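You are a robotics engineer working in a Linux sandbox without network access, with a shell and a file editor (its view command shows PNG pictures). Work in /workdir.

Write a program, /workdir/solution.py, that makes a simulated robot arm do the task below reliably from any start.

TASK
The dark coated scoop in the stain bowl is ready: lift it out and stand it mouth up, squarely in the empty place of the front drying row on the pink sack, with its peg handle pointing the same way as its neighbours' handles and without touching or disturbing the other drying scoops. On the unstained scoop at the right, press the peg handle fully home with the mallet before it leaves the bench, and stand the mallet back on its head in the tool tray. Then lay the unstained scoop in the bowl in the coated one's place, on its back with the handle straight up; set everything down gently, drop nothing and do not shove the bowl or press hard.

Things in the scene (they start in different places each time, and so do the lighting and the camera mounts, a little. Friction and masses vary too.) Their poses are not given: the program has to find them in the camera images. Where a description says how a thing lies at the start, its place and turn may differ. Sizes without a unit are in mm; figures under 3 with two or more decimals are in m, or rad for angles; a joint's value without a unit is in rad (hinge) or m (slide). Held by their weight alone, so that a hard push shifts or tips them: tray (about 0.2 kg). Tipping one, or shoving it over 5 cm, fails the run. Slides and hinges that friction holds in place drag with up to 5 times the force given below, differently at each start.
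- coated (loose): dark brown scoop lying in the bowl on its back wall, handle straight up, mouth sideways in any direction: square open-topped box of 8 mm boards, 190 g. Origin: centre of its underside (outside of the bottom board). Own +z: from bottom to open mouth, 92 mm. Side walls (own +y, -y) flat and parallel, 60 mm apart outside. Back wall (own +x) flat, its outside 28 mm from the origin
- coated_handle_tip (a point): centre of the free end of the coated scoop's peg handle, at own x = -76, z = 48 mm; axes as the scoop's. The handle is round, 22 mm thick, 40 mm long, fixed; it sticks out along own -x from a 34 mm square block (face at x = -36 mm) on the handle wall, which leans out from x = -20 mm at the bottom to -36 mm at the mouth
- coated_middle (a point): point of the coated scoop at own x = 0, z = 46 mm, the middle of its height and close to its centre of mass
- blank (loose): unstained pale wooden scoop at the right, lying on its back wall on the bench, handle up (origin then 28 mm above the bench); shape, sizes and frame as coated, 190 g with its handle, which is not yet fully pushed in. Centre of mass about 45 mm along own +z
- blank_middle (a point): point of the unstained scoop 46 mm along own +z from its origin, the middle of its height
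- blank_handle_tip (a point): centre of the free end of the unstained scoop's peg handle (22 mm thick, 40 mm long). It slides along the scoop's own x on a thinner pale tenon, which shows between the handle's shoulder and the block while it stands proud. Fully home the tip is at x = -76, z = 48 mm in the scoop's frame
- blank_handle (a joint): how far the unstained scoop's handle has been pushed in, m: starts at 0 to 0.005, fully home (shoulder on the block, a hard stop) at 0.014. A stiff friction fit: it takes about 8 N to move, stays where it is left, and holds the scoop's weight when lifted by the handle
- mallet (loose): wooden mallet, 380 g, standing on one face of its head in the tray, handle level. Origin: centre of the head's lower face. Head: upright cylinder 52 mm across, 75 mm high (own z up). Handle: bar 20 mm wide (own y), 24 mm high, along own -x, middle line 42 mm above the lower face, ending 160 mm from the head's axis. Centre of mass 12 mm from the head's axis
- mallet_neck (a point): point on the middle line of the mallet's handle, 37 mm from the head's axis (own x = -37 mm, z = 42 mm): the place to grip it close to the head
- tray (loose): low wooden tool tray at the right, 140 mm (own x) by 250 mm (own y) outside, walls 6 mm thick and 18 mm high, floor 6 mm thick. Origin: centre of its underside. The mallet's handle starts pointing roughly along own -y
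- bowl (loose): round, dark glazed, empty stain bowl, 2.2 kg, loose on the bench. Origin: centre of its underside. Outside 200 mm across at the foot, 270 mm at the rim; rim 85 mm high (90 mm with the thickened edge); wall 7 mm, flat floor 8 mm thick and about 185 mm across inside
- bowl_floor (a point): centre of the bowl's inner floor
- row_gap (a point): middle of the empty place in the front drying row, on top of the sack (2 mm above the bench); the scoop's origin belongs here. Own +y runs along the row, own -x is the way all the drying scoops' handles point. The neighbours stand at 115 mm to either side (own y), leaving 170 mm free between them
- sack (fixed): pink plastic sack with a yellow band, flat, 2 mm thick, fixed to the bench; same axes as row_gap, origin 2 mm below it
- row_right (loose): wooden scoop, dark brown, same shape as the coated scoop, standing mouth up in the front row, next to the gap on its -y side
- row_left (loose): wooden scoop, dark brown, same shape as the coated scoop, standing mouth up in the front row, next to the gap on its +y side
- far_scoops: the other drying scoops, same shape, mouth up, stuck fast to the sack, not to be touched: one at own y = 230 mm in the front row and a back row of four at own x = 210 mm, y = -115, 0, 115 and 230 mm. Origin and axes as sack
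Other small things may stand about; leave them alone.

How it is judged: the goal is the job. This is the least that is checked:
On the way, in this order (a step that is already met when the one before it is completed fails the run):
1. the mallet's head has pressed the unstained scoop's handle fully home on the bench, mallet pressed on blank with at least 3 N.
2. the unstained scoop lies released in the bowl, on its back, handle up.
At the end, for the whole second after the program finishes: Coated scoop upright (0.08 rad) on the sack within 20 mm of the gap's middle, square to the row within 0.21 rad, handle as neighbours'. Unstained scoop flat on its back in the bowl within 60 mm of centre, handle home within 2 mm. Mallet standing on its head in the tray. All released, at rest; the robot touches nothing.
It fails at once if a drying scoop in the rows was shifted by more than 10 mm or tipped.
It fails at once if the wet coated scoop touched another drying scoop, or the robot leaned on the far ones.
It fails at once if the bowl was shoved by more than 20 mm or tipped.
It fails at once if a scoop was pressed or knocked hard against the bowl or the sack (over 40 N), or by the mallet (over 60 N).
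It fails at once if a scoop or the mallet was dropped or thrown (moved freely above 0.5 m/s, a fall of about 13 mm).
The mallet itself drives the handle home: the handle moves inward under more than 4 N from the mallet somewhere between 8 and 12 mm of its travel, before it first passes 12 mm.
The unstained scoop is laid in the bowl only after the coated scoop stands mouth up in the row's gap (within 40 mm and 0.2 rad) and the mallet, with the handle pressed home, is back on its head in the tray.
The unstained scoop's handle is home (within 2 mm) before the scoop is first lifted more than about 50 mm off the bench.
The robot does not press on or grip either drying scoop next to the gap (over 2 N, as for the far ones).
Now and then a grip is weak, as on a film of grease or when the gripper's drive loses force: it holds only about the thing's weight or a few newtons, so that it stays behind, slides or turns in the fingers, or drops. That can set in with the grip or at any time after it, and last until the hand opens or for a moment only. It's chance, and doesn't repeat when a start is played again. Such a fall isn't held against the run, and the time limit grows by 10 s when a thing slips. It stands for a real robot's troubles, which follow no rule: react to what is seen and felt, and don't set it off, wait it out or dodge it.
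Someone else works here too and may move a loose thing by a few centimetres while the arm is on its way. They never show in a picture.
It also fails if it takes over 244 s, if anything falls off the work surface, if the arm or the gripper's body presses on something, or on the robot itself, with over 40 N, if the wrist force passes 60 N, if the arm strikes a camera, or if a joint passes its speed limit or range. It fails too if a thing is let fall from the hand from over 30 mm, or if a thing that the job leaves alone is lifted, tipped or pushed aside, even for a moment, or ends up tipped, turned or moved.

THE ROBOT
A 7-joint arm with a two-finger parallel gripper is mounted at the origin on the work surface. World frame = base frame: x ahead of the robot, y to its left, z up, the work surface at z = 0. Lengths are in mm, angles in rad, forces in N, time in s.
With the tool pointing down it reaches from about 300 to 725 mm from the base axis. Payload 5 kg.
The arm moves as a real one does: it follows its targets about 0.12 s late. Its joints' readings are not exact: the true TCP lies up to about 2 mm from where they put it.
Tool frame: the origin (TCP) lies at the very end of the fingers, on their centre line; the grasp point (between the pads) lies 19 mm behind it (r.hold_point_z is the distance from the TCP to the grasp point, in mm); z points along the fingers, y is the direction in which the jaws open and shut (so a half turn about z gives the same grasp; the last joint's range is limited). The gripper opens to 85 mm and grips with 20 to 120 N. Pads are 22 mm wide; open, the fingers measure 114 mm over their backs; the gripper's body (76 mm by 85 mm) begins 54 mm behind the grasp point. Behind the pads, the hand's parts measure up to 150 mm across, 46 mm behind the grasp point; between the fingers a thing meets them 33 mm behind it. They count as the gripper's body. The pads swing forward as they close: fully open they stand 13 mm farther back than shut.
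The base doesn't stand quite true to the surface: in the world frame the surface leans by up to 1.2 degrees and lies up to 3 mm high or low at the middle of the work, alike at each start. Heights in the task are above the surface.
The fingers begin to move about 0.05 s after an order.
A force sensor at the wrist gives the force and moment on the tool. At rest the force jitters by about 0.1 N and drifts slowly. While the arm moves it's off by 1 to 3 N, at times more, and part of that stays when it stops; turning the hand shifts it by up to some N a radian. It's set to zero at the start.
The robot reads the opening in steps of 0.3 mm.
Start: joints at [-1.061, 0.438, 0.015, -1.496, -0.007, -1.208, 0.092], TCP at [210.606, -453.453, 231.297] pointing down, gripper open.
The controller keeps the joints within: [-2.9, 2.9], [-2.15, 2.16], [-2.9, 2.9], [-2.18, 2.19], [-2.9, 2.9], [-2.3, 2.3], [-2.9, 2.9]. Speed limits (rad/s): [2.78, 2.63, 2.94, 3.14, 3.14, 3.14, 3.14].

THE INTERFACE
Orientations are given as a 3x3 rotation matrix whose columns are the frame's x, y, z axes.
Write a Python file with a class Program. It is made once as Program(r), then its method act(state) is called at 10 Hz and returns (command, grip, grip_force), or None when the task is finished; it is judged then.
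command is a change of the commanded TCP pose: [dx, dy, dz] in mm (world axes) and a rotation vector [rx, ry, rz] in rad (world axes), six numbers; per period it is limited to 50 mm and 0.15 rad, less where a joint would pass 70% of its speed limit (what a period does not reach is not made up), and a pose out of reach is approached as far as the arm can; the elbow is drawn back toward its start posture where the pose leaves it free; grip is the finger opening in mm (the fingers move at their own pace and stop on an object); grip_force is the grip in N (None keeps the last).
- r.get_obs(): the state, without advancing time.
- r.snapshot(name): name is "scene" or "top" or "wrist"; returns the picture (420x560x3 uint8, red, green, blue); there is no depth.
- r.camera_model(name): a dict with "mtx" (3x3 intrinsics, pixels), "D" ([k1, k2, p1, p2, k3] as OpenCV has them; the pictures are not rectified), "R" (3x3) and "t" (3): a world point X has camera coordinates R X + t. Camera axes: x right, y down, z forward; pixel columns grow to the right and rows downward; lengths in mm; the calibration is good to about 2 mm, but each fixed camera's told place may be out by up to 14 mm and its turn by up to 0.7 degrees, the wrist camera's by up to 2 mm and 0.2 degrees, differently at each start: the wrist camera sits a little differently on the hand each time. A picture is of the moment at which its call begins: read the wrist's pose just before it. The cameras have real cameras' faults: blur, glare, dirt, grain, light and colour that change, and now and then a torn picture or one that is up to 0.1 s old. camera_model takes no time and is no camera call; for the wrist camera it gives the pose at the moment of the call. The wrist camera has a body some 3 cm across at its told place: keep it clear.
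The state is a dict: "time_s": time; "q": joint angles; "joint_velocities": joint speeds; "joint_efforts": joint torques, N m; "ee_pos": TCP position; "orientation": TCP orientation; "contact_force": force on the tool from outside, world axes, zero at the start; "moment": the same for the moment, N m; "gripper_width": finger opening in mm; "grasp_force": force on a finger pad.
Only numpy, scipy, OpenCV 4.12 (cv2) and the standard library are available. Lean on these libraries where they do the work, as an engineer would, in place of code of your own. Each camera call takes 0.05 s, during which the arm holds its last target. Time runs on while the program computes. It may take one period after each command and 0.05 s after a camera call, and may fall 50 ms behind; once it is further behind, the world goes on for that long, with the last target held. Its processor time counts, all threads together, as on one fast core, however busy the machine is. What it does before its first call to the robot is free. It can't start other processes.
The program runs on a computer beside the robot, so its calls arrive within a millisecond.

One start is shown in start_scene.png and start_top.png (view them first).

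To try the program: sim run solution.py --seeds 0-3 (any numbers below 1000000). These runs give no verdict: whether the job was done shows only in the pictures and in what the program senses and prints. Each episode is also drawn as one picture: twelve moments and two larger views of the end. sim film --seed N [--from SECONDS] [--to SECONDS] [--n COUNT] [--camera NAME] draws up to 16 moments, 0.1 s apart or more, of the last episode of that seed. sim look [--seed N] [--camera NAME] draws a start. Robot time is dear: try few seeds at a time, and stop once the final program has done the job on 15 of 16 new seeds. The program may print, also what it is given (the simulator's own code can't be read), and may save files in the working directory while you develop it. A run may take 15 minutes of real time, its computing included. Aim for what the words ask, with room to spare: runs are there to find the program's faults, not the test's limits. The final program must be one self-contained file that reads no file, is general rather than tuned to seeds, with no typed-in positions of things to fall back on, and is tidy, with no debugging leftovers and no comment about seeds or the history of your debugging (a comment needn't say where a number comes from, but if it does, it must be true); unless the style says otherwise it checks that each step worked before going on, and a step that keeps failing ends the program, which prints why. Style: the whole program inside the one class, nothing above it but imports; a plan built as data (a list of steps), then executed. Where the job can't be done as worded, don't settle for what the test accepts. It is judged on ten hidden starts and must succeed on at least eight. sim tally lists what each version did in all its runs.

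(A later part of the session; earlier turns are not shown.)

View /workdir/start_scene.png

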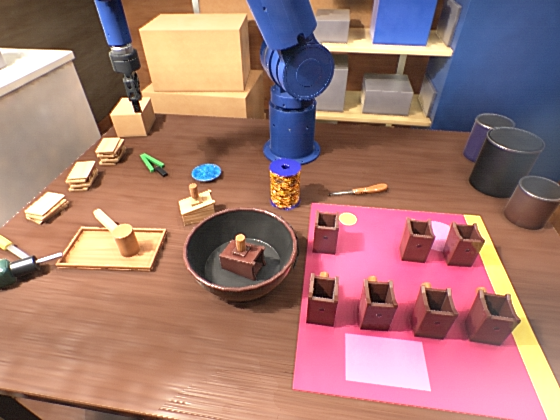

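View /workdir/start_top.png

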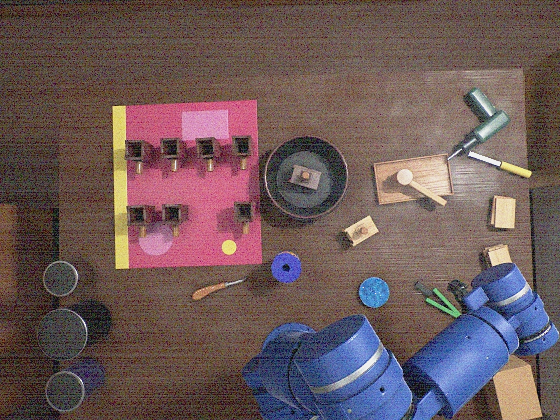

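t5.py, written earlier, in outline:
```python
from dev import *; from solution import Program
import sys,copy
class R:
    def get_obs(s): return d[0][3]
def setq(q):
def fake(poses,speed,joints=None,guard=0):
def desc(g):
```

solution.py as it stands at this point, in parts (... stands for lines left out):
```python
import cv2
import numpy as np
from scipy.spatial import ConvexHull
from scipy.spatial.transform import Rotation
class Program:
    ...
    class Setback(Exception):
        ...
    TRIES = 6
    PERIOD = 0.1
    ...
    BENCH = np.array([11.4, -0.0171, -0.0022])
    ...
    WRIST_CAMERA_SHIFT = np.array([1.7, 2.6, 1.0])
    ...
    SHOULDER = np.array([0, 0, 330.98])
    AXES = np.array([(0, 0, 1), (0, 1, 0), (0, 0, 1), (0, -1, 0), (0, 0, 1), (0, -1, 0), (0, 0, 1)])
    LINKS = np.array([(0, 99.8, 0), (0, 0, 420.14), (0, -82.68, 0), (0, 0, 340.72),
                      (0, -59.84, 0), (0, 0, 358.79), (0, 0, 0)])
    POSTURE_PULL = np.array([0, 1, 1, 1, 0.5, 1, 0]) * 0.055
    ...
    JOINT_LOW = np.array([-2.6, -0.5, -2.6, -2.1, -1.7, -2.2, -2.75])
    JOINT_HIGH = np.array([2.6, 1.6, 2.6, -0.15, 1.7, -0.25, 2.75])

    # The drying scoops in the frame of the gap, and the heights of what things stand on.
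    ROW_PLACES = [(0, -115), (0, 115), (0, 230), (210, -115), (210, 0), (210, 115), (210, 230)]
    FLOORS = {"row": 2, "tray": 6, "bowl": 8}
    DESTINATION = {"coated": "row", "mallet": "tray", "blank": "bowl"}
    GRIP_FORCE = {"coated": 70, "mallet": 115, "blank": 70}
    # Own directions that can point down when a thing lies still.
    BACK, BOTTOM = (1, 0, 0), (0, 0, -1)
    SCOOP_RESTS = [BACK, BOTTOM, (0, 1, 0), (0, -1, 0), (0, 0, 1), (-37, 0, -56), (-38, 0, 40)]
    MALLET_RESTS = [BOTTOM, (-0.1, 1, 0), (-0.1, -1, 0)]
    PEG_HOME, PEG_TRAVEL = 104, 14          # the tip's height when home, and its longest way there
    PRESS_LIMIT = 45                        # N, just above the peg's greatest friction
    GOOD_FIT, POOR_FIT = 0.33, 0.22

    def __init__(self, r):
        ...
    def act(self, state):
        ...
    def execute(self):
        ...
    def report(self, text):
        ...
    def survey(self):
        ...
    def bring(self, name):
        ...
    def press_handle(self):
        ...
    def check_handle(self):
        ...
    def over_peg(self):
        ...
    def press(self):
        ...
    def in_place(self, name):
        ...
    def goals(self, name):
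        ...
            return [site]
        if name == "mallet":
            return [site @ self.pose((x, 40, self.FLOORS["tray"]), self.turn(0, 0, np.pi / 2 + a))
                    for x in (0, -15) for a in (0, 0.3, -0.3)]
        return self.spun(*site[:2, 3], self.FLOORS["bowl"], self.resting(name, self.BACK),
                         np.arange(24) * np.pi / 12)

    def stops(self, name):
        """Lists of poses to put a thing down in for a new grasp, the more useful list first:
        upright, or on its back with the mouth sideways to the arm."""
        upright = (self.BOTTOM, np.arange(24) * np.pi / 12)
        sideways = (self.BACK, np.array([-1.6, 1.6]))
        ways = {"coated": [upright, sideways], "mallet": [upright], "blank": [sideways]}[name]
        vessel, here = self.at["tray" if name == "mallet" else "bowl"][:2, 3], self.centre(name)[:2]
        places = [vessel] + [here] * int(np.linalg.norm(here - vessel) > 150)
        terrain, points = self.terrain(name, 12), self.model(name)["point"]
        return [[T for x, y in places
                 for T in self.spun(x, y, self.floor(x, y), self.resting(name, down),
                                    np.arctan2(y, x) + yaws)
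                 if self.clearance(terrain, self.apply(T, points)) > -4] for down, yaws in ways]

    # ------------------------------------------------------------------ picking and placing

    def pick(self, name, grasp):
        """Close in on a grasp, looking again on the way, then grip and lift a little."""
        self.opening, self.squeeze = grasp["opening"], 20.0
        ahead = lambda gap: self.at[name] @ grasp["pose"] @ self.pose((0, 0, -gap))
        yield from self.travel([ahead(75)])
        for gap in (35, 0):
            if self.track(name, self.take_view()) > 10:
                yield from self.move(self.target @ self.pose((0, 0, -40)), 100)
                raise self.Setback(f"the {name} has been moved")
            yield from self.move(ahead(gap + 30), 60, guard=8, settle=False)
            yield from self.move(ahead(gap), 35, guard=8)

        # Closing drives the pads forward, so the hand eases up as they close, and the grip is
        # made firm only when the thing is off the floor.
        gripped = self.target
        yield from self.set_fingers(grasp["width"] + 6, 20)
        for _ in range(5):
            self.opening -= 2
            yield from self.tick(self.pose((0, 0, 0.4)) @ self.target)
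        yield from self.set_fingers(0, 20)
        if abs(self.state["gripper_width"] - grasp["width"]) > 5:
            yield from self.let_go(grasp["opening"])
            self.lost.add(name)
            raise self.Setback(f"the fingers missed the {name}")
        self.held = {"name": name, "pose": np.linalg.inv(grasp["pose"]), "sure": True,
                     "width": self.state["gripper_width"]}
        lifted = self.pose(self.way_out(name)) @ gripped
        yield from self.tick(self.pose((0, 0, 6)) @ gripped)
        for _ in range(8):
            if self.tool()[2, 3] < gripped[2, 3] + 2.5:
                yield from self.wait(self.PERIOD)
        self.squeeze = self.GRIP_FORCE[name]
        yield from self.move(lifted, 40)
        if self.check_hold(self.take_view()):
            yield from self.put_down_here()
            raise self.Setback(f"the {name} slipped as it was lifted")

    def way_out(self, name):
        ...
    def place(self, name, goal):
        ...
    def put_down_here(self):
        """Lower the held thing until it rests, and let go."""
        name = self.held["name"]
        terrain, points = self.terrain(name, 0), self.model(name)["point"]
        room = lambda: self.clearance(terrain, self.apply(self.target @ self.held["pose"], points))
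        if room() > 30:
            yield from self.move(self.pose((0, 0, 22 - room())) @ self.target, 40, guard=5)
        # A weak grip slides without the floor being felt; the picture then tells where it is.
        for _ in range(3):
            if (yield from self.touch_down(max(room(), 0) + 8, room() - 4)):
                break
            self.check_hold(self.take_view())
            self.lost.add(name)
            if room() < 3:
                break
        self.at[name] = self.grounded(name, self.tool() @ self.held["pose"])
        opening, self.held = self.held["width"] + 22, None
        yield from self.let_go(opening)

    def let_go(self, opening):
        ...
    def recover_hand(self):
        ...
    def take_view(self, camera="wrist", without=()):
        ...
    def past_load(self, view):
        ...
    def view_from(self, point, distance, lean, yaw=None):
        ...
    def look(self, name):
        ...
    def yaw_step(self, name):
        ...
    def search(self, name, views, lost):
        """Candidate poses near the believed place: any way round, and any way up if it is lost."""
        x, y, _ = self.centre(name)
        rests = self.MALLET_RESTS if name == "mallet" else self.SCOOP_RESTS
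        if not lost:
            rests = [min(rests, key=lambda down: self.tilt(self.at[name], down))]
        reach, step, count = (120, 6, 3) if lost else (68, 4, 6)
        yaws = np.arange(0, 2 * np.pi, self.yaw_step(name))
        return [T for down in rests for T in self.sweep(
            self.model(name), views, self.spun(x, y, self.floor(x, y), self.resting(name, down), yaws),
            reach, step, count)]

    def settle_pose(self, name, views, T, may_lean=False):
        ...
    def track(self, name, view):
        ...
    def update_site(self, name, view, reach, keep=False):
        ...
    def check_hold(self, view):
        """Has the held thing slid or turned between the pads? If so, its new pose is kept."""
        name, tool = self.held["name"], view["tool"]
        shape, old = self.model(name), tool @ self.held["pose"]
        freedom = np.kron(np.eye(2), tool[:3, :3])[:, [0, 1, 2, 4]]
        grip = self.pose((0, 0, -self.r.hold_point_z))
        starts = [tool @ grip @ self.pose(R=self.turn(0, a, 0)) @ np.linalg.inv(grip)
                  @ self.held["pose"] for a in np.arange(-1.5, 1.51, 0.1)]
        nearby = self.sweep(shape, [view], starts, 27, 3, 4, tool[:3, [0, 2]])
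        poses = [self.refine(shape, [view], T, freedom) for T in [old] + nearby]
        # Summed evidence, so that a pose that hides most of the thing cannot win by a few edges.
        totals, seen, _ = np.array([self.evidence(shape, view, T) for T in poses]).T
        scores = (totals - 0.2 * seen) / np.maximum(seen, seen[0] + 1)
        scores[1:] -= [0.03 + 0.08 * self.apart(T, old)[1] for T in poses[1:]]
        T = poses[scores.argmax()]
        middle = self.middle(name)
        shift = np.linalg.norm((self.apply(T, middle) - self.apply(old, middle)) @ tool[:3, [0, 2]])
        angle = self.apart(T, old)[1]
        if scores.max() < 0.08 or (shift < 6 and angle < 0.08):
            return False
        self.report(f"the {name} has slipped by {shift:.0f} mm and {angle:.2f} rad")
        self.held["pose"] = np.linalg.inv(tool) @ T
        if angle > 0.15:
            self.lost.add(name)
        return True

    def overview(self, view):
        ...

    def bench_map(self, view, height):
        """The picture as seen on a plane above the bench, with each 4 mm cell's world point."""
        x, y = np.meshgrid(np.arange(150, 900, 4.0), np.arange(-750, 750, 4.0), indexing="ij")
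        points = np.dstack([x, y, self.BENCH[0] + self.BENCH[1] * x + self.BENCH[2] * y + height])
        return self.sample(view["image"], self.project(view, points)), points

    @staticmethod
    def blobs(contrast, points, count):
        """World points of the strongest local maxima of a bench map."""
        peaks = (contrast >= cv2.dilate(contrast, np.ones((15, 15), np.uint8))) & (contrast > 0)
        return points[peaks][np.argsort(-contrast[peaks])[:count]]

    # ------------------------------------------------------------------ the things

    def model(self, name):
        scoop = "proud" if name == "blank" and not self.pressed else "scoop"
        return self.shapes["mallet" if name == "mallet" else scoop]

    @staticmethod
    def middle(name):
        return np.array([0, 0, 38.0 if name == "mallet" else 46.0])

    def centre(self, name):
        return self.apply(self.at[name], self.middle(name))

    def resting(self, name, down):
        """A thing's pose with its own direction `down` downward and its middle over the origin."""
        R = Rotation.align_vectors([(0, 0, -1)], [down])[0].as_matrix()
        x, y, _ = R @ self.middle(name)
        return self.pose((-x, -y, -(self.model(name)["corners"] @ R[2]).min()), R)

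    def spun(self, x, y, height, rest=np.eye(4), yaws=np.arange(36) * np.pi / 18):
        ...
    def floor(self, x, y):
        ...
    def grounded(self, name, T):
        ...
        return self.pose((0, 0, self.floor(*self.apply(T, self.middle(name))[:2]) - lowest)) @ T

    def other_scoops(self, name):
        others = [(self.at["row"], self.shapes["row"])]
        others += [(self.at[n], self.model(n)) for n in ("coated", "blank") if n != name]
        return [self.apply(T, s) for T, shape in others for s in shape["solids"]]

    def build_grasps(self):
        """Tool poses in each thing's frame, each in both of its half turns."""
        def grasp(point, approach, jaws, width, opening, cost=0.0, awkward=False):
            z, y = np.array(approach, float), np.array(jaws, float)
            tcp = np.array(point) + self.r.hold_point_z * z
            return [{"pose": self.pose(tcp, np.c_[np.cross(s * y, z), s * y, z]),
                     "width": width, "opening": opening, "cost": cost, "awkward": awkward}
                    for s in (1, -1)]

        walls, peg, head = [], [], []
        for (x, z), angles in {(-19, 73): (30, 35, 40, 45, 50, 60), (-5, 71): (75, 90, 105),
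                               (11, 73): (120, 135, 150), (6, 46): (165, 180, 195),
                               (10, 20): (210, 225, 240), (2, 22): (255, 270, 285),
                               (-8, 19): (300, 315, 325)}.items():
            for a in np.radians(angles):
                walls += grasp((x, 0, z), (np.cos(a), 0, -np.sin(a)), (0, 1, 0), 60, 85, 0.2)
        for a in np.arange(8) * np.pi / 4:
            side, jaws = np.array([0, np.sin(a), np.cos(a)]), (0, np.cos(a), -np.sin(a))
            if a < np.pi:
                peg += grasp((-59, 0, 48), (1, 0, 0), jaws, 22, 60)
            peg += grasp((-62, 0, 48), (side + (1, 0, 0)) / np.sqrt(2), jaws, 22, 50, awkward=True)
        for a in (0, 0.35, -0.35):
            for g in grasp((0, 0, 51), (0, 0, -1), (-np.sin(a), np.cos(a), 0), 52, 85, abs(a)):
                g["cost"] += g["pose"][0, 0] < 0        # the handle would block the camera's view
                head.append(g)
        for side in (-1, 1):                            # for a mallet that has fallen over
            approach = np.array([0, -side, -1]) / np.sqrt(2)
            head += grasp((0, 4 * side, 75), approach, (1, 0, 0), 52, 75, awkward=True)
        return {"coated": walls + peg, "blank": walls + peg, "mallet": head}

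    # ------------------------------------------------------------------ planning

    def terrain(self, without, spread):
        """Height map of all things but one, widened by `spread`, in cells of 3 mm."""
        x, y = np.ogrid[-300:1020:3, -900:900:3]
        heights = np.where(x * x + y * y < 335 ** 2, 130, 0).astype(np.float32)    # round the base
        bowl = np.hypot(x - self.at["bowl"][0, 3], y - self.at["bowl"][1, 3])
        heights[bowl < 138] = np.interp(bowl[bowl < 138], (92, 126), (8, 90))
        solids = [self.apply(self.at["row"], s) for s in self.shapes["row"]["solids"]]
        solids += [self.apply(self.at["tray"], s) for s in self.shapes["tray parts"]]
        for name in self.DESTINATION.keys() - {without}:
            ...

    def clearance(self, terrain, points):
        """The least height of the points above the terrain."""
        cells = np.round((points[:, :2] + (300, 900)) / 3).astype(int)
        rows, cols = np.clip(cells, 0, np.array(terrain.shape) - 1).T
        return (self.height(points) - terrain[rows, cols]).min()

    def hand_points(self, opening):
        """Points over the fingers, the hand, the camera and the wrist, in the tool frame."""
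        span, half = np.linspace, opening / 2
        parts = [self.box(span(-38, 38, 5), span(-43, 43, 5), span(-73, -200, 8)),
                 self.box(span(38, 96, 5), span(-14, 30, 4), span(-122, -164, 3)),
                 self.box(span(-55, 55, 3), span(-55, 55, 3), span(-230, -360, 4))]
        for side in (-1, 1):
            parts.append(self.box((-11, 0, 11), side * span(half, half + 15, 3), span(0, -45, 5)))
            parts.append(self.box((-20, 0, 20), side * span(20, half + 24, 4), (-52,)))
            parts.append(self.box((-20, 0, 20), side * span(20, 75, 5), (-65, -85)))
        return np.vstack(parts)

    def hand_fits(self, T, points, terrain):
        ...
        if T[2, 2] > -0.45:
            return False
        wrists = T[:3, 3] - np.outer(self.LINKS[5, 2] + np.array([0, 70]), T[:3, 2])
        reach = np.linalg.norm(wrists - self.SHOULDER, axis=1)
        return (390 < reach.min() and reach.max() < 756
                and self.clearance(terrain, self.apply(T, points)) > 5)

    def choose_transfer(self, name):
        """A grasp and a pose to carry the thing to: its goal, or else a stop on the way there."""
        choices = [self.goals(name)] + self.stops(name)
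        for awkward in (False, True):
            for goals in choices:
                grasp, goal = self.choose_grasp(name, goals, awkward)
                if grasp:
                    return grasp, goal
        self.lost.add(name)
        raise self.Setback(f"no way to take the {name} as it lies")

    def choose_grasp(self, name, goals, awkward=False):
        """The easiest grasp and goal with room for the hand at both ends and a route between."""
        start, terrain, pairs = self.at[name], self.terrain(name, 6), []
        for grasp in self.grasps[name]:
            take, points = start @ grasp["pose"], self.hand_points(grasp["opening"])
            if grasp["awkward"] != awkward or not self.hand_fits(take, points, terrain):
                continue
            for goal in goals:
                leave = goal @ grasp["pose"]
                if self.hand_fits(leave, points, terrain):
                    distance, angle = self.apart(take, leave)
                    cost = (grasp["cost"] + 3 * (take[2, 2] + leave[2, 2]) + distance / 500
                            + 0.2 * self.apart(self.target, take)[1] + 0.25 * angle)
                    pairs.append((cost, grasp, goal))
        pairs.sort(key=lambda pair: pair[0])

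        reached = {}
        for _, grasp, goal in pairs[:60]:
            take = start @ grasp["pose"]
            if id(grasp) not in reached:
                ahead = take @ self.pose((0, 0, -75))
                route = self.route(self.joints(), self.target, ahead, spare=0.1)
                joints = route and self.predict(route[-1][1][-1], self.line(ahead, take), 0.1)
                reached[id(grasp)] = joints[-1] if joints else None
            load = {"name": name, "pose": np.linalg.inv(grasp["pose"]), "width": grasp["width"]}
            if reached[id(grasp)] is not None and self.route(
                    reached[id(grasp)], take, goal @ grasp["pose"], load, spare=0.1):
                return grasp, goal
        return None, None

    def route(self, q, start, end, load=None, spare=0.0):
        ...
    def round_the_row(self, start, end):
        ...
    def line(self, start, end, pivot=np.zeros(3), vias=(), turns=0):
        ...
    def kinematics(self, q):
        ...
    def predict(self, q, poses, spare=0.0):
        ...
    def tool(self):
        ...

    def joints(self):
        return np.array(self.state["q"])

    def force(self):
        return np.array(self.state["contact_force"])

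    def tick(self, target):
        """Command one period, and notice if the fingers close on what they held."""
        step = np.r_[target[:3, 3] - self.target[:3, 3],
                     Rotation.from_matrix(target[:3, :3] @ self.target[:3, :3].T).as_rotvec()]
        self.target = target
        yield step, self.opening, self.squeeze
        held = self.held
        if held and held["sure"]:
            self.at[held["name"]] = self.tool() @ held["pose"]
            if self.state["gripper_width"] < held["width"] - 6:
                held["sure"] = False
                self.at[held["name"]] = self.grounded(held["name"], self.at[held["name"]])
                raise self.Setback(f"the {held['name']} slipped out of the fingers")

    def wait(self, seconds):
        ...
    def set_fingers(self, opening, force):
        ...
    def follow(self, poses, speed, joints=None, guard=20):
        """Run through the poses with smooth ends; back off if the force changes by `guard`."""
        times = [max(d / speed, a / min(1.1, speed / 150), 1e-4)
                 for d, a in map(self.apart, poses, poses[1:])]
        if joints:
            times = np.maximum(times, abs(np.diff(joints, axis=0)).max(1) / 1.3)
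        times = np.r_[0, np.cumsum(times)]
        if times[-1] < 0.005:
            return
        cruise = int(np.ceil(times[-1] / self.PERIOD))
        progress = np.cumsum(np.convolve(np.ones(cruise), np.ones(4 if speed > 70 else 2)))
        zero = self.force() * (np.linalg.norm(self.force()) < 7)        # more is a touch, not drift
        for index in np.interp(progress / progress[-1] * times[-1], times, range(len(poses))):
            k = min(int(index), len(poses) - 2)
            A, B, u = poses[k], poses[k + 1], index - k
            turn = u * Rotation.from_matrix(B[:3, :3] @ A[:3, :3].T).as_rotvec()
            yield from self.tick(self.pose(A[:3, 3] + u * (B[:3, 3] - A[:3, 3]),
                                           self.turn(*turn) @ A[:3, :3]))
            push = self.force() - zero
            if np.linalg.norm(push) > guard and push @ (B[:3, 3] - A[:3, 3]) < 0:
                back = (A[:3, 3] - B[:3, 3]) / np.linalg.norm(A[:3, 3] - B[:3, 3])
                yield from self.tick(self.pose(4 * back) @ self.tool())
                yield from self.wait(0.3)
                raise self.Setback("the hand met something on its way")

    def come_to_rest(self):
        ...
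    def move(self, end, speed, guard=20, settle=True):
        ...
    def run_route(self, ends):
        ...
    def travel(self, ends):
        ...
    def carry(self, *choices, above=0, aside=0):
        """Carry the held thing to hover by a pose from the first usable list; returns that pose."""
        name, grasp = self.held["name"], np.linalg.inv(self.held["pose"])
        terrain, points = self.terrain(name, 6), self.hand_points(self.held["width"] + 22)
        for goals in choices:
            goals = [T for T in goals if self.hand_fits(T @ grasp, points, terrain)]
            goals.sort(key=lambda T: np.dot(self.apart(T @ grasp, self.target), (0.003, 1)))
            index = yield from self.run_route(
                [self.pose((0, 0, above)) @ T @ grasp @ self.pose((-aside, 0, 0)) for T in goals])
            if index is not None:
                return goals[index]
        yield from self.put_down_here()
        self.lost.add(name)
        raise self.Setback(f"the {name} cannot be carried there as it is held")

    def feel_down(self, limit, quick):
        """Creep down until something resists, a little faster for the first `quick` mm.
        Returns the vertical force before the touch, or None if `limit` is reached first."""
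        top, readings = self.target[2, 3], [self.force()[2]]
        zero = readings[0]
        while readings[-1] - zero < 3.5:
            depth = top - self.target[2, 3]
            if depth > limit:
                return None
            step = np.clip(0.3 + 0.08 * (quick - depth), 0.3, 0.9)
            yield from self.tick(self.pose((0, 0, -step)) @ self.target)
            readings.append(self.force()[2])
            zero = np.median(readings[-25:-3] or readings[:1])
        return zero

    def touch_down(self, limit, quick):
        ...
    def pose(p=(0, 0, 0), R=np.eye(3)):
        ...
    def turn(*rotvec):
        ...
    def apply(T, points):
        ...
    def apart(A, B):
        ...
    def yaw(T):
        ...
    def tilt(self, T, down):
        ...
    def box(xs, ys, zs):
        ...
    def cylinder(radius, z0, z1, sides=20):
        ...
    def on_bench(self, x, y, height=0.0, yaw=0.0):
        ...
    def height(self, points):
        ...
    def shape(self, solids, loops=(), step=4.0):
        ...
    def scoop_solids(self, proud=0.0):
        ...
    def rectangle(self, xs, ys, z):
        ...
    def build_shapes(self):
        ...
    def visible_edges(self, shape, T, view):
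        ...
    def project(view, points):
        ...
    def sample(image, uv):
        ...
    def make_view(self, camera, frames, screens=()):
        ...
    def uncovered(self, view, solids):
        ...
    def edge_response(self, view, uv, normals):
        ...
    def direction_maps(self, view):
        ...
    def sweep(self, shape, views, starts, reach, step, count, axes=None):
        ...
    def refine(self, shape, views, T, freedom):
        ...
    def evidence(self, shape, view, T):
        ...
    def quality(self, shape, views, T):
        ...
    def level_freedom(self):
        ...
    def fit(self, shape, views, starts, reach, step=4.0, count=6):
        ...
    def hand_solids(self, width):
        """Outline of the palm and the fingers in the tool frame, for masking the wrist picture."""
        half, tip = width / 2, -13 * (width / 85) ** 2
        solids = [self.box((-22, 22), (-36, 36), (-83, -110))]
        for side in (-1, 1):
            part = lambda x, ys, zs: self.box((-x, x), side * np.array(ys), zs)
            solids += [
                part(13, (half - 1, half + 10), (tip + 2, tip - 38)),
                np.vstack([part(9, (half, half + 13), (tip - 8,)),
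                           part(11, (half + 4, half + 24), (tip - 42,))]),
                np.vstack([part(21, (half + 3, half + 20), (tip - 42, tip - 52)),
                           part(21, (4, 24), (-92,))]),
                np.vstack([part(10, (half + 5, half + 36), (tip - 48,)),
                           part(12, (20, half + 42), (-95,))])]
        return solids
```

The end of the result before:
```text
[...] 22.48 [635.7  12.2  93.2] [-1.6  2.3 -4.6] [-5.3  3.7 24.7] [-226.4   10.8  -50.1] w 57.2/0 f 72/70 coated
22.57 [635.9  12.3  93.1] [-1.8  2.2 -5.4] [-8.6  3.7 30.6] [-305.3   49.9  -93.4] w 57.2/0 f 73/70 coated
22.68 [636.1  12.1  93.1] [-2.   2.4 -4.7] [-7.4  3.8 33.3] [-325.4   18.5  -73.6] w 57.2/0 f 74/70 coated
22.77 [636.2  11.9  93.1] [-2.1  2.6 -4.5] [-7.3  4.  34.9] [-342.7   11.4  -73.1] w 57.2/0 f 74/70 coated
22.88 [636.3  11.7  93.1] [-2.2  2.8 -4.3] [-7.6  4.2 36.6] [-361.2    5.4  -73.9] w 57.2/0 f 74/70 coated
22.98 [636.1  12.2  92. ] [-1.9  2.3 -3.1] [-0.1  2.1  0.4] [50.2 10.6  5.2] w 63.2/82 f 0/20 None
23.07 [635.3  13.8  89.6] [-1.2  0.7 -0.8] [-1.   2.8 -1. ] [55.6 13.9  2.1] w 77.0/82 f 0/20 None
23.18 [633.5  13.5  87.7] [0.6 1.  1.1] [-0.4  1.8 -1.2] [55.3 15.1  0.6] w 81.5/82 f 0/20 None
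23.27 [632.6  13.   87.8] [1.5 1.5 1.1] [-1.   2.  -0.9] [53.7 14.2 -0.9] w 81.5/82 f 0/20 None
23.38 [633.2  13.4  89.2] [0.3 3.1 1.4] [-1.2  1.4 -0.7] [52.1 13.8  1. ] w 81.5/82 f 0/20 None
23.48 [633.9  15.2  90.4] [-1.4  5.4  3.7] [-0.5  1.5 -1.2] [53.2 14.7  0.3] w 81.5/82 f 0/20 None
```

```bash
cd /workdir; cp -r log old/B; python3 - <<'E'
s=open('task.txt').read()
def between(s,a,b,new):
    i=s.index(a); j=s.index(b,i); return s[:i]+new+s[j:]
s=between(s,"    def stops(","    # ------------------------------------------------------------------ picking",'''    def stops(self, name):
        """Lists of poses to put a thing down in for a new grasp, the most useful list first."""
        here = self.centre(name)[:2]
        if name == "mallet":
            around = [here + distance * np.array([np.cos(a), np.sin(a)])
                      for distance in (90, 180) for a in np.arange(8) * np.pi / 4]
            ways = [(self.BOTTOM, [self.at["tray"][:2, 3], here]),
                    (self.rest_of(name), [p for p in around if not self.floor(*p)])]
        else:
            bowl = self.at["bowl"][:2, 3]
            places = [bowl] + [here] * int(np.linalg.norm(here - bowl) > 200)
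            downs = [self.BOTTOM, self.BACK] if name == "coated" else [self.BACK, self.BOTTOM]
            downs.append(self.rest_of(name) if self.rest_of(name)[1] else self.MOUTH)
            ways = [(down, places) for down in downs]
        terrain, points, lists = self.terrain(name, 12), self.model(name)["point"][::2], []
        for down, places in ways:
            rest, poses = self.resting(name, down), []
            # The next grasp leans along `axis`, and the arm leans best across its own direction.
            axis = 0 if down in (self.BOTTOM, self.MOUTH) else 2
            any_way = down == self.BOTTOM and name != "blank"
            for x, y in places:
                for T in self.spun(x, y, self.floor(x, y), rest, np.arange(24) * np.pi / 12):
                    body = self.apply(T, points)
                    if ((any_way or abs(T[:2, axis] @ (x, y)) < 0.14 * np.hypot(x, y))
                            and (self.floor(x, y) or np.linalg.norm(body, axis=1).max() < 700)
                            and self.clearance(terrain, body) > -4):
                        poses.append(T)
            lists.append(poses)
        return lists

''')
s=s.replace('''        rests = self.MALLET_RESTS if name == "mallet" else self.SCOOP_RESTS
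        if not lost:
            rests = [min(rests, key=lambda down: self.tilt(self.at[name], down))]
''','''        rests = self.RESTS[name] if lost else [self.rest_of(name)]
''')
s=s.replace('''    def resting(self''','''    def rest_of(self, name):
        return min(self.RESTS[name], key=lambda down: self.tilt(self.at[name], down))

    def resting(self''')
s=between(s,"    def build_grasps(","    # ------------------------------------------------------------------ planning",'''    def build_grasps(self):
        """Tool poses in each thing's frame, each in both of its half turns."""
        def grasp(point, approach, jaws, width, cost=0.0, awkward=False):
            z, y = np.array(approach, float), np.array(jaws, float)
            tcp = np.array(point) + self.r.hold_point_z * z
            return [{"pose": self.pose(tcp, np.c_[np.cross(s * y, z), s * y, z]), "width": width,
                     "opening": min(width + (22 if awkward else 38), 85), "cost": cost,
                     "awkward": awkward} for s in (1, -1)]

        # A scoop by its side walls, from all round, and by its peg from straight above.
        scoop, mallet = [], []
        for (x, z), angles in {(-19, 73): (30, 35, 40, 45, 50, 60), (-5, 71): (75, 90, 105),
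                               (11, 73): (120, 135, 150), (6, 46): (165, 180, 195),
                               (10, 20): (210, 225, 240), (2, 22): (255, 270, 285),
                               (-8, 19): (300, 315, 325)}.items():
            for a in np.radians(angles):
                scoop += grasp((x, 0, z), (np.cos(a), 0, -np.sin(a)), (0, 1, 0), 60, 0.2)
        for a in np.arange(4) * np.pi / 4:
            scoop += grasp((-59, 0, 48), (1, 0, 0), (0, np.cos(a), np.sin(a)), 22)
        # The mallet by its head, so that the press does not lever it out of the fingers.
        for a in (0, 0.35, -0.35):
            for g in grasp((0, 0, 51), (0, 0, -1), (-np.sin(a), np.cos(a), 0), 52, abs(a)):
                g["cost"] += g["pose"][0, 0] < 0        # the handle would block the camera's view
                mallet.append(g)
        # Either of them when it has fallen on its side.
        for side in (-1, 1):
            for a in np.radians((45, 52, 60)):
                approach = (0, -side * np.sin(a), -np.cos(a))
                scoop += grasp((-4, 17 * side, 78), approach, (1, 0, 0), 63, awkward=True)
                mallet += grasp((0, 3 * side, 75), approach, (1, 0, 0), 52, awkward=True)
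            scoop += grasp((-4, 8 * side, 78), (0, -side, 0), (1, 0, 0), 63, awkward=True)
            for x in (-48, -70):
                mallet += grasp((x, 10 * side, 42), (0, -side, 0), (0, 0, 1), 24, -x / 100, True)
        return {"coated": scoop, "blank": scoop, "mallet": mallet}

''')
s=between(s,"    def choose_transfer(","        self.lost.add(name)",'''    def choose_transfer(self, name):
        """A grasp and a pose to carry the thing to: its goal, or else a stop on the way there."""
        for goals in [self.goals(name)] + self.stops(name):
            grasp, goal = self.choose_grasp(name, goals)
            if grasp:
                return grasp, goal
''')
s=s.replace("def choose_grasp(self, name, goals, awkward=False):","def choose_grasp(self, name, goals):").replace('if grasp["awkward"] != awkward or not self.hand_fits','if not self.hand_fits')
s=s.replace('''"cost": cost,
                     "awkward": awkward} for s in (1, -1)]''','''"cost": cost + awkward}
                    for s in (1, -1)]''')
s=s.replace('''self.hand_points(grasp["opening"])''','''self.hand_points(grasp["opening"], grasp["width"])''')
s=s.replace('''def hand_points(self, opening):
        """Points over the fingers, the hand, the camera and the wrist, in the tool frame."""
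        span, half = np.linspace, opening / 2''','''def hand_points(self, opening, width=0):
        """Points over the fingers, the hand, the camera and the wrist, in the tool frame. The
        fingertips are as far forward as they come when they close to `width`."""
        span, half, tip = np.linspace, opening / 2, -self.setback(width)''').replace("span(0, -45, 5)","span(tip, -45, 5)")
s=s.replace('''self.hand_points(self.held["width"] + 22)''','''self.hand_points(self.held["width"] + 22, self.held["width"])''').replace('''        terrain, points = self.terrain(name, 6), self.hand_points(self.held["width"] + 22, self.held["width"])
''','''        width = self.held["width"]
        terrain, points = self.terrain(name, 6), self.hand_points(min(width + 22, 85), width)
''')
s=s.replace('''        if scores.max() < 0.08 or (shift < 6 and angle < 0.08):
            return False
''','''        if scores.max() < 0.02:
            self.lost.add(name)
        if scores.max() < 0.08 or (shift < 6 and angle < 0.08):
            return False
''')
s=s.replace('''        zero = readings[0]
''','''        zero = self.free_force()[2]
''')
s=s.replace("zero = self.force() * (np.linalg.norm(self.force()) < 7)        # more is a touch, not drift","zero = self.free_force()")
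s=s.replace('''    def tick(self''','''    def free_force(self):
        """The force to measure a touch from: the present one, unless that is a touch already."""
        return self.force() * (np.linalg.norm(self.force()) < 8)

    def tick(self''')
open('task.txt','w').write(s)
v=open('vision.txt').read()
v=v.replace("-13 * (width / 85) ** 2","-self.setback(width)")
v+='''
    @staticmethod
    def setback(width):
        """How far the pads stand back from the TCP at an opening."""
        return 13 * (width / 85) ** 2
'''
open('vision.txt','w').write(v)
c=open('consts.txt').read()
c=between(c,"    BACK, BOTTOM =","    PEG_HOME,",'''    BACK, BOTTOM, MOUTH = (1, 0, 0), (0, 0, -1), (0, 0, 1)
    SCOOP_RESTS = [BACK, BOTTOM, MOUTH, (0, 1, 0), (0, -1, 0), (-37, 0, -56), (-38, 0, 40)]
    RESTS = {"coated": SCOOP_RESTS, "blank": SCOOP_RESTS,
             "mallet": [BOTTOM, (-0.1, 1, 0), (-0.1, -1, 0)]}
''')
open('consts.txt','w').write(c)
E
cat head.txt consts.txt task.txt vision.txt > solution.py
cat > t8.py <<'E'
from t5 import *
import collections
rng=np.random.default_rng(int(sys.argv[1])); st=collections.defaultdict(list)
for it in range(130):
    k=rng.integers(20); p.at=copy.deepcopy(ATS[k]); p.held=None; p.lost=set(); setq(p.home); p.pressed=True
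    name=['coated','blank','mallet'][it%3]; down=p.RESTS[name][rng.integers(len(p.RESTS[name]))]
    if name!='coated': p.at['coated']=p.at['row']
    a=p.at['bowl'][:2,3] if name!='mallet' else p.at['mallet'][:2,3]; b={'coated':p.apply(p.at['row'],(-130,0,0))[:2],'blank':p.centre('blank')[:2],'mallet':p.centre('blank')[:2]}[name]
    terr=p.terrain(name,0)
    for _ in range(300):
        x,y=a+(b-a)*rng.uniform()*(it%2)+rng.normal(0,22,2); T=p.on_bench(x,y,p.floor(x,y),rng.uniform(0,6.3))@p.resting(name,down)
        if p.clearance(terr,p.apply(T,p.model(name)['point']))>-3: break
    else: continue
    p.at[name]=T; t=time.time()
    try: r=transfer(name)
    except p.Setback as e: r='FAIL '+str(e)[:18]
    st[name,down].append(f"f{p.floor(x,y)}:"+r.replace(' ',''))
for k in sorted(st): print(k,' '.join(st[k]))
E
for i in 0 1 2 3; do OMP_NUM_THREADS=1 python3 t8.py $i > o$i.txt 2>&1 & done; wait; cat o?.txt | sed 's/(0\.[0-9]*)/,/g' | sort | cut -c1-330
```

```text
('blank', (-37, 0, -56)) f8:w105,w40, f0:FAILnowaytotakethe f8:w105,w40, f8:w105,w40,
('blank', (-37, 0, -56)) f8:w105,w40, f8:w105,w40, f0:w105,w40, f8:w105,w40, f8:w105,w40, f8:w105,w40, f8:w105,w40, f0:w105,w40, f0:w105,w90,w90,w90,NOTDONE
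('blank', (-37, 0, -56)) f8:w105,w40, f8:w120,w40, f8:w120,w40, f0:FAILnowaytotakethe f8:w105,w40, f0:w120,w40, f0:FAILnowaytotakethe
('blank', (-37, 0, -56)) f8:w105,w40, f8:w120,w40, f8:w135,w40, f8:w120,w40, f8:w105,w40, f0:w105,w40, f8:w105,w40, f0:w105,w40, f8:w120,w40, f8:w150,w40, f8:w105,w40,
('blank', (-38, 0, 40)) f0:w-105,w-35,
('blank', (-38, 0, 40)) f0:w-120,w-90,w-90,w-90,NOTDONE f0:w-120,w-90,w-90,w-90,NOTDONE f0:w-120,w-90,w-90,w-90,NOTDONE f8:w-105,w-90,w-90,w-90,NOTDONE f8:w-120,w-90,w-90,w-90,NOTDONE
('blank', (-38, 0, 40)) f8:w-105,w-90,w-90,w-90,NOTDONE f0:FAILnowaytotakethe f0:w-120,w-90,w-90,w-90,NOTDONE
('blank', (-38, 0, 40)) f8:w-120,w-90,w-90,w-90,NOTDONE f8:w-105,w-90,w-90,w-90,NOTDONE f8:w-120,w-90,w-90,w-90,NOTDONE f8:w-105,w-90,w-90,w-90,NOTDONE f8:w-120,w-90,w-90,w-90,NOTDONE f0:w-120,w-45,p-0, f8:w-135,w-90,w-90,w-90,NOTDONE f0:w-120,w-90,w-90,w-90,NOTDONE f8:w-120,w-90,w-90,w-90,NOTDONE f0:FAILnowaytotakethe f8:w-105,
('blank', (0, -1, 0)) f0:h-0,h-0,h-0,h-0,NOTDONE f0:FAILnowaytotakethe f8:h-0,h-0,h-0,h-0,NOTDONE
('blank', (0, -1, 0)) f0:h-0,h-0,h-0,h-0,NOTDONE f0:h-0,h-0,h-0,h-0,NOTDONE f8:h-0,h-0,h-0,h-0,NOTDONE f8:h-0,h-0,h-0,h-0,NOTDONE f0:FAILnowaytotakethe f8:FAILnowaytotakethe
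('blank', (0, -1, 0)) f0:h90,w40, f8:h-0,h-0,h-0,h-0,NOTDONE f8:h-0,h-0,h-0,h-0,NOTDONE f8:FAILnowaytotakethe f0:h-0,h-0,h-0,h-0,NOTDONE f8:h-0,h-0,h-0,h-0,NOTDONE f8:h-0,h-0,h-0,h-0,NOTDONE f8:h-0,h-0,h-0,h-0,NOTDONE f8:h-0,h-0,h-0,h-0,NOTDONE f8:h-0,h-0,h-0,h-0,NOTDONE
('blank', (0, -1, 0)) f8:h-0,h-0,h-0,h-0,NOTDONE f8:h-0,h-0,h-0,h-0,NOTDONE f8:FAILnowaytotakethe f8:h-0,h-0,h-0,h-0,NOTDONE f0:h-0,h-0,h-0,h-0,NOTDONE f8:FAILnowaytotakethe f8:FAILnowaytotakethe
('blank', (0, 0, -1)) f0:FAILnowaytotakethe f8:w90,w40, f8:w90,w40, f8:w35, f0:w40,
('blank', (0, 0, -1)) f0:w40, f8:w40, f8:w90,w40, f8:w90,w40, f8:w90,w40, f8:w35, f0:w40, f0:w90,w40, f8:w90,w40,
('blank', (0, 0, -1)) f8:w90,w40, f0:w35, f8:w40, f8:w90,w40, f8:FAILnowaytotakethe f8:w90,w40, f8:w90,w40,
('blank', (0, 0, -1)) f8:w90,w40, f8:w40, f0:w90,w35,
('blank', (0, 0, 1)) f0:w-35, f8:w-90,w-90,w-90,w-90,NOTDONE f8:w-90,w-90,w-90,w-90,NOTDONE f8:w-90,w-90,w-90,w-90,NOTDONE f0:w-35, f0:w-35,
('blank', (0, 0, 1)) f8:w-90,w-90,w-90,w-90,NOTDONE f0:w-35, f8:w-35, f8:w-90,w-90,w-90,w-90,NOTDONE
('blank', (0, 0, 1)) f8:w-90,w-90,w-90,w-90,NOTDONE f8:w-90,w-90,w-90,w-90,NOTDONE f8:w-90,w-90,w-90,w-90,NOTDONE f0:w-90,w-35, f8:w-90,w-90,w-90,w-90,NOTDONE f0:w-60,p-0, f8:w-90,w-35, f8:w-35, f8:w-90,w-90,w-90,w-90,NOTDONE
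('blank', (0, 0, 1)) f8:w-90,w-90,w-90,w-90,NOTDONE f8:w-90,w-90,w-90,w-90,NOTDONE f8:w-90,w-90,w-90,w-90,NOTDONE f8:w-90,w-90,w-90,w-90,NOTDONE f8:w-90,w-90,w-90,w-90,NOTDONE
('blank', (0, 1, 0)) f0:h-0,h-0,h-0,h-0,NOTDONE f8:FAILnowaytotakethe f8:h-0,h-0,h-0,h-0,NOTDONE f8:FAILnowaytotakethe
('blank', (0, 1, 0)) f0:h-0,h-0,h-0,h-0,NOTDONE f8:h-0,h-0,h-0,h-0,NOTDONE f8:FAILnowaytotakethe f8:h-0,h-0,h-0,h-0,NOTDONE f8:h-0,h-0,h-0,h-0,NOTDONE f8:h-0,h-0,h-0,h-0,NOTDONE
('blank', (0, 1, 0)) f8:FAILnowaytotakethe f8:h-0,h-0,h-0,h-0,NOTDONE f8:FAILnowaytotakethe f8:h-0,h-0,h-0,h-0,NOTDONE f8:h-0,h-0,h-0,h-0,NOTDONE f0:h-0,h-0,h-0,h-0,NOTDONE f0:h-0,h-0,h-0,h-0,NOTDONE f8:h-0,h-0,h-0,h-0,NOTDONE
('blank', (0, 1, 0)) f8:h-0,h-0,h-0,h-0,NOTDONE f0:h-0,h-0,h-0,h-0,NOTDONE f8:h-0,h-0,h-0,h-0,NOTDONE f8:h-0,h-0,h-0,h-0,NOTDONE f8:FAILnowaytotakethe f8:h-0,h-0,h-0,h-0,NOTDONE
('blank', (1, 0, 0)) f0:p-0, f0:p-0, f0:p-0, f8:p-0, f8:p-0, f8:p-0, f0:p-0, f8:p-0, f0:p-0, f0:p-0,
('blank', (1, 0, 0)) f0:p-0, f8:p-0, f0:p-0, f8:p-0,
('blank', (1, 0, 0)) f0:p-0, f8:p-0, f8:p-0, f8:p-0,
('blank', (1, 0, 0)) f8:p-0, f8:p-0, f8:p-0, f8:p-0, f8:p-0,
('coated', (-37, 0, -56)) f0:h90,w90, f8:w90, f8:w90, f8:w105,w90, f0:w90, f8:w120,w90, f8:w90, f8:w105, f2:w105, f2:w105,
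('coated', (-37, 0, -56)) f2:w120,w90, f8:w105,w90, f8:w105,w90, f2:w105,w90, f8:w120,w90, f2:w90, f8:w120,w90, f8:w90, f2:w90,
('coated', (-37, 0, -56)) f2:w90, f8:w105,w90, f2:w105,w90, f8:w105,w90, f2:w120,w90, f8:w105,w90, f2:w90,
('coated', (-37, 0, -56)) f8:w105,w90, f8:w90, f2:w105,w90,
('coated', (-38, 0, 40)) f2:w-105,w-45,p-0,p-0,NOTDONE f8:w-120,w-90,w-90,w-90,NOTDONE f8:w-120,w-90,w-90,w-90,NOTDONE f2:w-120,w-90,w-90,w-90,NOTDONE f2:w-120,w-60,w35,w90, f8:w-120,w-90,w-90,w-90,NOTDONE f2:w-105,w-45,p-0,p-0,NOTDONE f8:w-120,w-90,w-90,w-90,NOTDONE
('coated', (-38, 0, 40)) f2:w-120,w-35,w35,w90, f2:w-120,w-60,p-0,p-0,NOTDONE f8:w-135,w-90,w-90,w-90,NOTDONE f8:w-105,w-90,w-90,w-90,NOTDONE f8:w-120,w-90,w-90,w-90,NOTDONE f8:w-120,w-90,w-90,w-90,NOTDONE f8:w-120,w-90,w-90,w-90,NOTDONE f8:w-120,w-90,w-90,w-90,NOTDONE
('coated', (-38, 0, 40)) f8:w-105,w-90,w-90,w-90,NOTDONE f8:w-105,w-90,w-90,w-90,NOTDONE f8:w-120,w-90,w-90,w-90,NOTDONE f2:w-120,w-45,w50, f8:w-120,w-90,w-90,w-90,NOTDONE
('coated', (-38, 0, 40)) f8:w-120,w-90,w-90,w-90,NOTDONE f8:w-120,w-90,w-90,w-90,NOTDONE f8:w-120,w-90,w-90,w-90,NOTDONE f8:w-120,w-90,w-90,w-90,NOTDONE
('coated', (0, -1, 0)) f2:h90,w90, f8:h-0,h90,w90, f0:FAILnowaytotakethe f8:h-0,h90,w90,
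('coated', (0, -1, 0)) f8:h-0,h-0,h-0,h-0,NOTDONE f2:FAILnowaytotakethe f8:h90,w90, f8:h-0,h90,w90, f8:h-0,h90,w90, f8:h-0,h90,w90, f8:h-0,h90,w90, f8:h-0,h90,w90,
('coated', (0, -1, 0)) f8:h-0,h90,w90, f2:FAILnowaytotakethe f8:h90,w90, f2:h-0,h90,w90, f8:h-0,h90,w90, f2:h90,w90,
('coated', (0, -1, 0)) f8:h-0,h90,w90, f8:h-0,h90,w90, f2:h-0,h90,w90, f8:h90,w90, f8:h-0,h90,w90, f2:h90,w90, f8:h90,w90,
('coated', (0, 0, -1)) f2:w90, f8:w90, f2:h90,h90,h90,h90,NOTDONE f2:w90, f8:w90, f8:w90,
('coated', (0, 0, -1)) f8:w90, f8:h90,w90, f2:w90, f8:w90, f8:w90, f8:w90, f8:w90,
('coated', (0, 0, -1)) f8:w90, f8:w90, f0:h90,w90, f8:w90, f8:w90, f8:w90, f8:w90, f8:w90, f8:w90,
('coated', (0, 0, -1)) f8:w90, f8:w90, f8:w90, f8:w90, f0:w120,w90, f8:w90, f8:w90, f8:w90,
('coated', (0, 0, 1)) f2:w-60,p-0,p-0,p-0,NOTDONE f8:w-90,w-90,w-90,w-90,NOTDONE
('coated', (0, 0, 1)) f2:w-90,w-60,w45,w90, f0:FAILnowaytotakethe
('coated', (0, 0, 1)) f2:w-90,w-90,w-90,w-90,NOTDONE f8:w-35,w40,w90, f8:w-90,w-90,w-90,w-90,NOTDONE f2:w-90,w-90,w-90,w-90,NOTDONE f8:w-90,w-90,w-90,w-90,NOTDONE f0:FAILnowaytotakethe
('coated', (0, 0, 1)) f8:w-90,w-90,w-90,w-90,NOTDONE f8:w-90,w-90,w-90,w-90,NOTDONE f8:w-90,w-90,w-90,w-90,NOTDONE f8:w-90,w-90,w-90,w-90,NOTDONE f8:w-90,w-90,w-90,w-90,NOTDONE f0:w-45,p-0,p-0,p-0,NOTDONE
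('coated', (0, 1, 0)) f2:h90,w90, f2:FAILnowaytotakethe f8:h-0,h90,w90, f8:FAILnowaytotakethe f8:h-0,h90,w90, f8:h90,w90, f8:h-0,h90,w90, f8:FAILnowaytotakethe
('coated', (0, 1, 0)) f8:h90,w90, f2:FAILnowaytotakethe f2:FAILnowaytotakethe f8:h-0,h90,w90,
('coated', (0, 1, 0)) f8:h90,w90, f2:FAILnowaytotakethe f2:h90,w90, f8:h90,w90, f2:h90,w90, f2:h-0,h90,w90, f8:h90,w90, f8:h-0,h90,w90, f8:h-0,h-0,h-0,h-0,NOTDONE
('coated', (0, 1, 0)) f8:h90,w90, f8:h90,w90, f8:h90,w90,
('coated', (1, 0, 0)) f8:p-0,w40,w90, f2:w35,w90, f2:w30,w90, f8:p-0,w40,w90,
('coated', (1, 0, 0)) f8:p-0,w40,w90, f8:p-0,w40,w90, f8:p-0,w40,w90,
('coated', (1, 0, 0)) f8:p-0,w40,w90, f8:p-0,w40,w90, f8:p-0,w40,w90, f2:p-0,w60, f8:p-0,w40,w90, f0:p-0,w40,w90, f8:p-0,w35,w90, f2:w45, f2:p-0,w30,w90,
('coated', (1, 0, 0)) f8:w40,w90, f2:p-0,p-0,p-0,p-0,NOTDONE f8:p-0,w40,w90, f2:p-0,w40,w90, f0:p-0,w40,w90, f8:p-0,w40,w90, f0:p-0,p-0,p-0,p-0,NOTDONE f2:w40,w90, f8:p-0,w40,w90, f8:p-0,w40,w90, f8:p-0,w40,w90,
('mallet', (-0.1, -1, 0)) f0:h-0,h-0,h90, f6:h-0,h90, f6:FAILnowaytotakethe f6:FAILnowaytotakethe f6:FAILnowaytotakethe f0:FAILnowaytotakethe f6:FAILnowaytotakethe f6:FAILnowaytotakethe f6:FAILnowaytotakethe f6:FAILnowaytotakethe f6:FAILnowaytotakethe
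('mallet', (-0.1, -1, 0)) f6:FAILnowaytotakethe f0:FAILnowaytotakethe f6:h-0,h90, f6:FAILnowaytotakethe f6:FAILnowaytotakethe f6:FAILnowaytotakethe f6:FAILnowaytotakethe f6:FAILnowaytotakethe f6:FAILmove[-1.0.77 f6:FAILnowaytotakethe f6:h-0,h90, f6:FAILnowaytotakethe f6:FAILnowaytotakethe f6:FAILnowaytotakethe f6:h-0,h90, f6:FAI
('mallet', (-0.1, -1, 0)) f6:FAILnowaytotakethe f6:FAILnowaytotakethe f6:FAILmove[-1.010.73 f6:FAILnowaytotakethe f6:FAILnowaytotakethe f6:FAILnowaytotakethe f6:FAILnowaytotakethe f6:FAILnowaytotakethe f6:FAILnowaytotakethe f6:FAILnowaytotakethe f6:FAILnowaytotakethe f6:FAILnowaytotakethe f6:FAILnowaytotakethe f6:FAILnowaytotake
('mallet', (-0.1, -1, 0)) f6:FAILnowaytotakethe f6:FAILnowaytotakethe f6:FAILnowaytotakethe f6:FAILnowaytotakethe f6:h-0,h90, f6:FAILnowaytotakethe f6:FAILnowaytotakethe f6:FAILnowaytotakethe f6:FAILnowaytotakethe f0:FAILnowaytotakethe f0:h-0,h90, f6:h90, f6:FAILnowaytotakethe f6:FAILnowaytotakethe f6:FAILnowaytotakethe f6:FAILn
('mallet', (-0.1, 1, 0)) f6:FAILnowaytotakethe f6:FAILnowaytotakethe f6:FAILnowaytotakethe f6:FAILnowaytotakethe f6:FAILnowaytotakethe f6:FAILnowaytotakethe f0:h90, f0:h-0,h90,h90, f6:FAILnowaytotakethe f6:FAILnowaytotakethe f6:FAILnowaytotakethe f6:FAILnowaytotakethe f6:h90, f6:FAILnowaytotakethe f6:h-0,h90,h90, f6:FAILnowaytot
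('mallet', (-0.1, 1, 0)) f6:FAILnowaytotakethe f6:FAILnowaytotakethe f6:FAILnowaytotakethe f6:h90, f6:FAILnowaytotakethe f6:FAILnowaytotakethe f6:FAILnowaytotakethe f0:FAILnowaytotakethe f6:FAILnowaytotakethe f6:h-0,h-0,h-0,h90, f6:FAILnowaytotakethe
('mallet', (-0.1, 1, 0)) f6:FAILnowaytotakethe f6:h-0,h-0,h90,h90, f6:FAILnowaytotakethe f6:FAILnowaytotakethe f6:FAILnowaytotakethe f6:FAILnowaytotakethe f6:h90, f6:h90, f6:FAILnowaytotakethe f6:FAILnowaytotakethe f6:FAILnowaytotakethe f0:FAILnowaytotakethe f6:FAILnowaytotakethe f6:h90, f6:FAILnowaytotakethe f0:FAILnowaytotaket
('mallet', (-0.1, 1, 0)) f6:h-0,h90,h90, f6:FAILnowaytotakethe f6:h-0,h90,h90, f6:FAILnowaytotakethe f6:FAILnowaytotakethe f6:h90, f6:FAILnowaytotakethe f6:h-0,h90,h90, f6:FAILnowaytotakethe f6:FAILnowaytotakethe f6:FAILmove[-0.50.64 f0:FAILnowaytotakethe
('mallet', (0, 0, -1)) f6:h90, f0:h90, f6:h90, f6:h90, f6:h90, f6:h90, f6:h90, f6:h90, f6:h90,
('mallet', (0, 0, -1)) f6:h90, f6:h90, f6:h90, f0:h90, f6:h90, f6:h90, f6:h90, f0:FAILnowaytotakethe f6:h90, f6:h90, f6:h90, f6:h90,
('mallet', (0, 0, -1)) f6:h90, f6:h90, f6:h90, f6:h90, f0:FAILnowaytotakethe f6:h90, f0:h90, f6:h90, f0:h90, f6:h90, f6:h90,
('mallet', (0, 0, -1)) f6:h90, f6:h90, f6:h90, f6:h90, f6:h90, f6:h90, f6:h90, f6:h90, f6:h90, f6:h90, f6:h90, f0:h90,
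```

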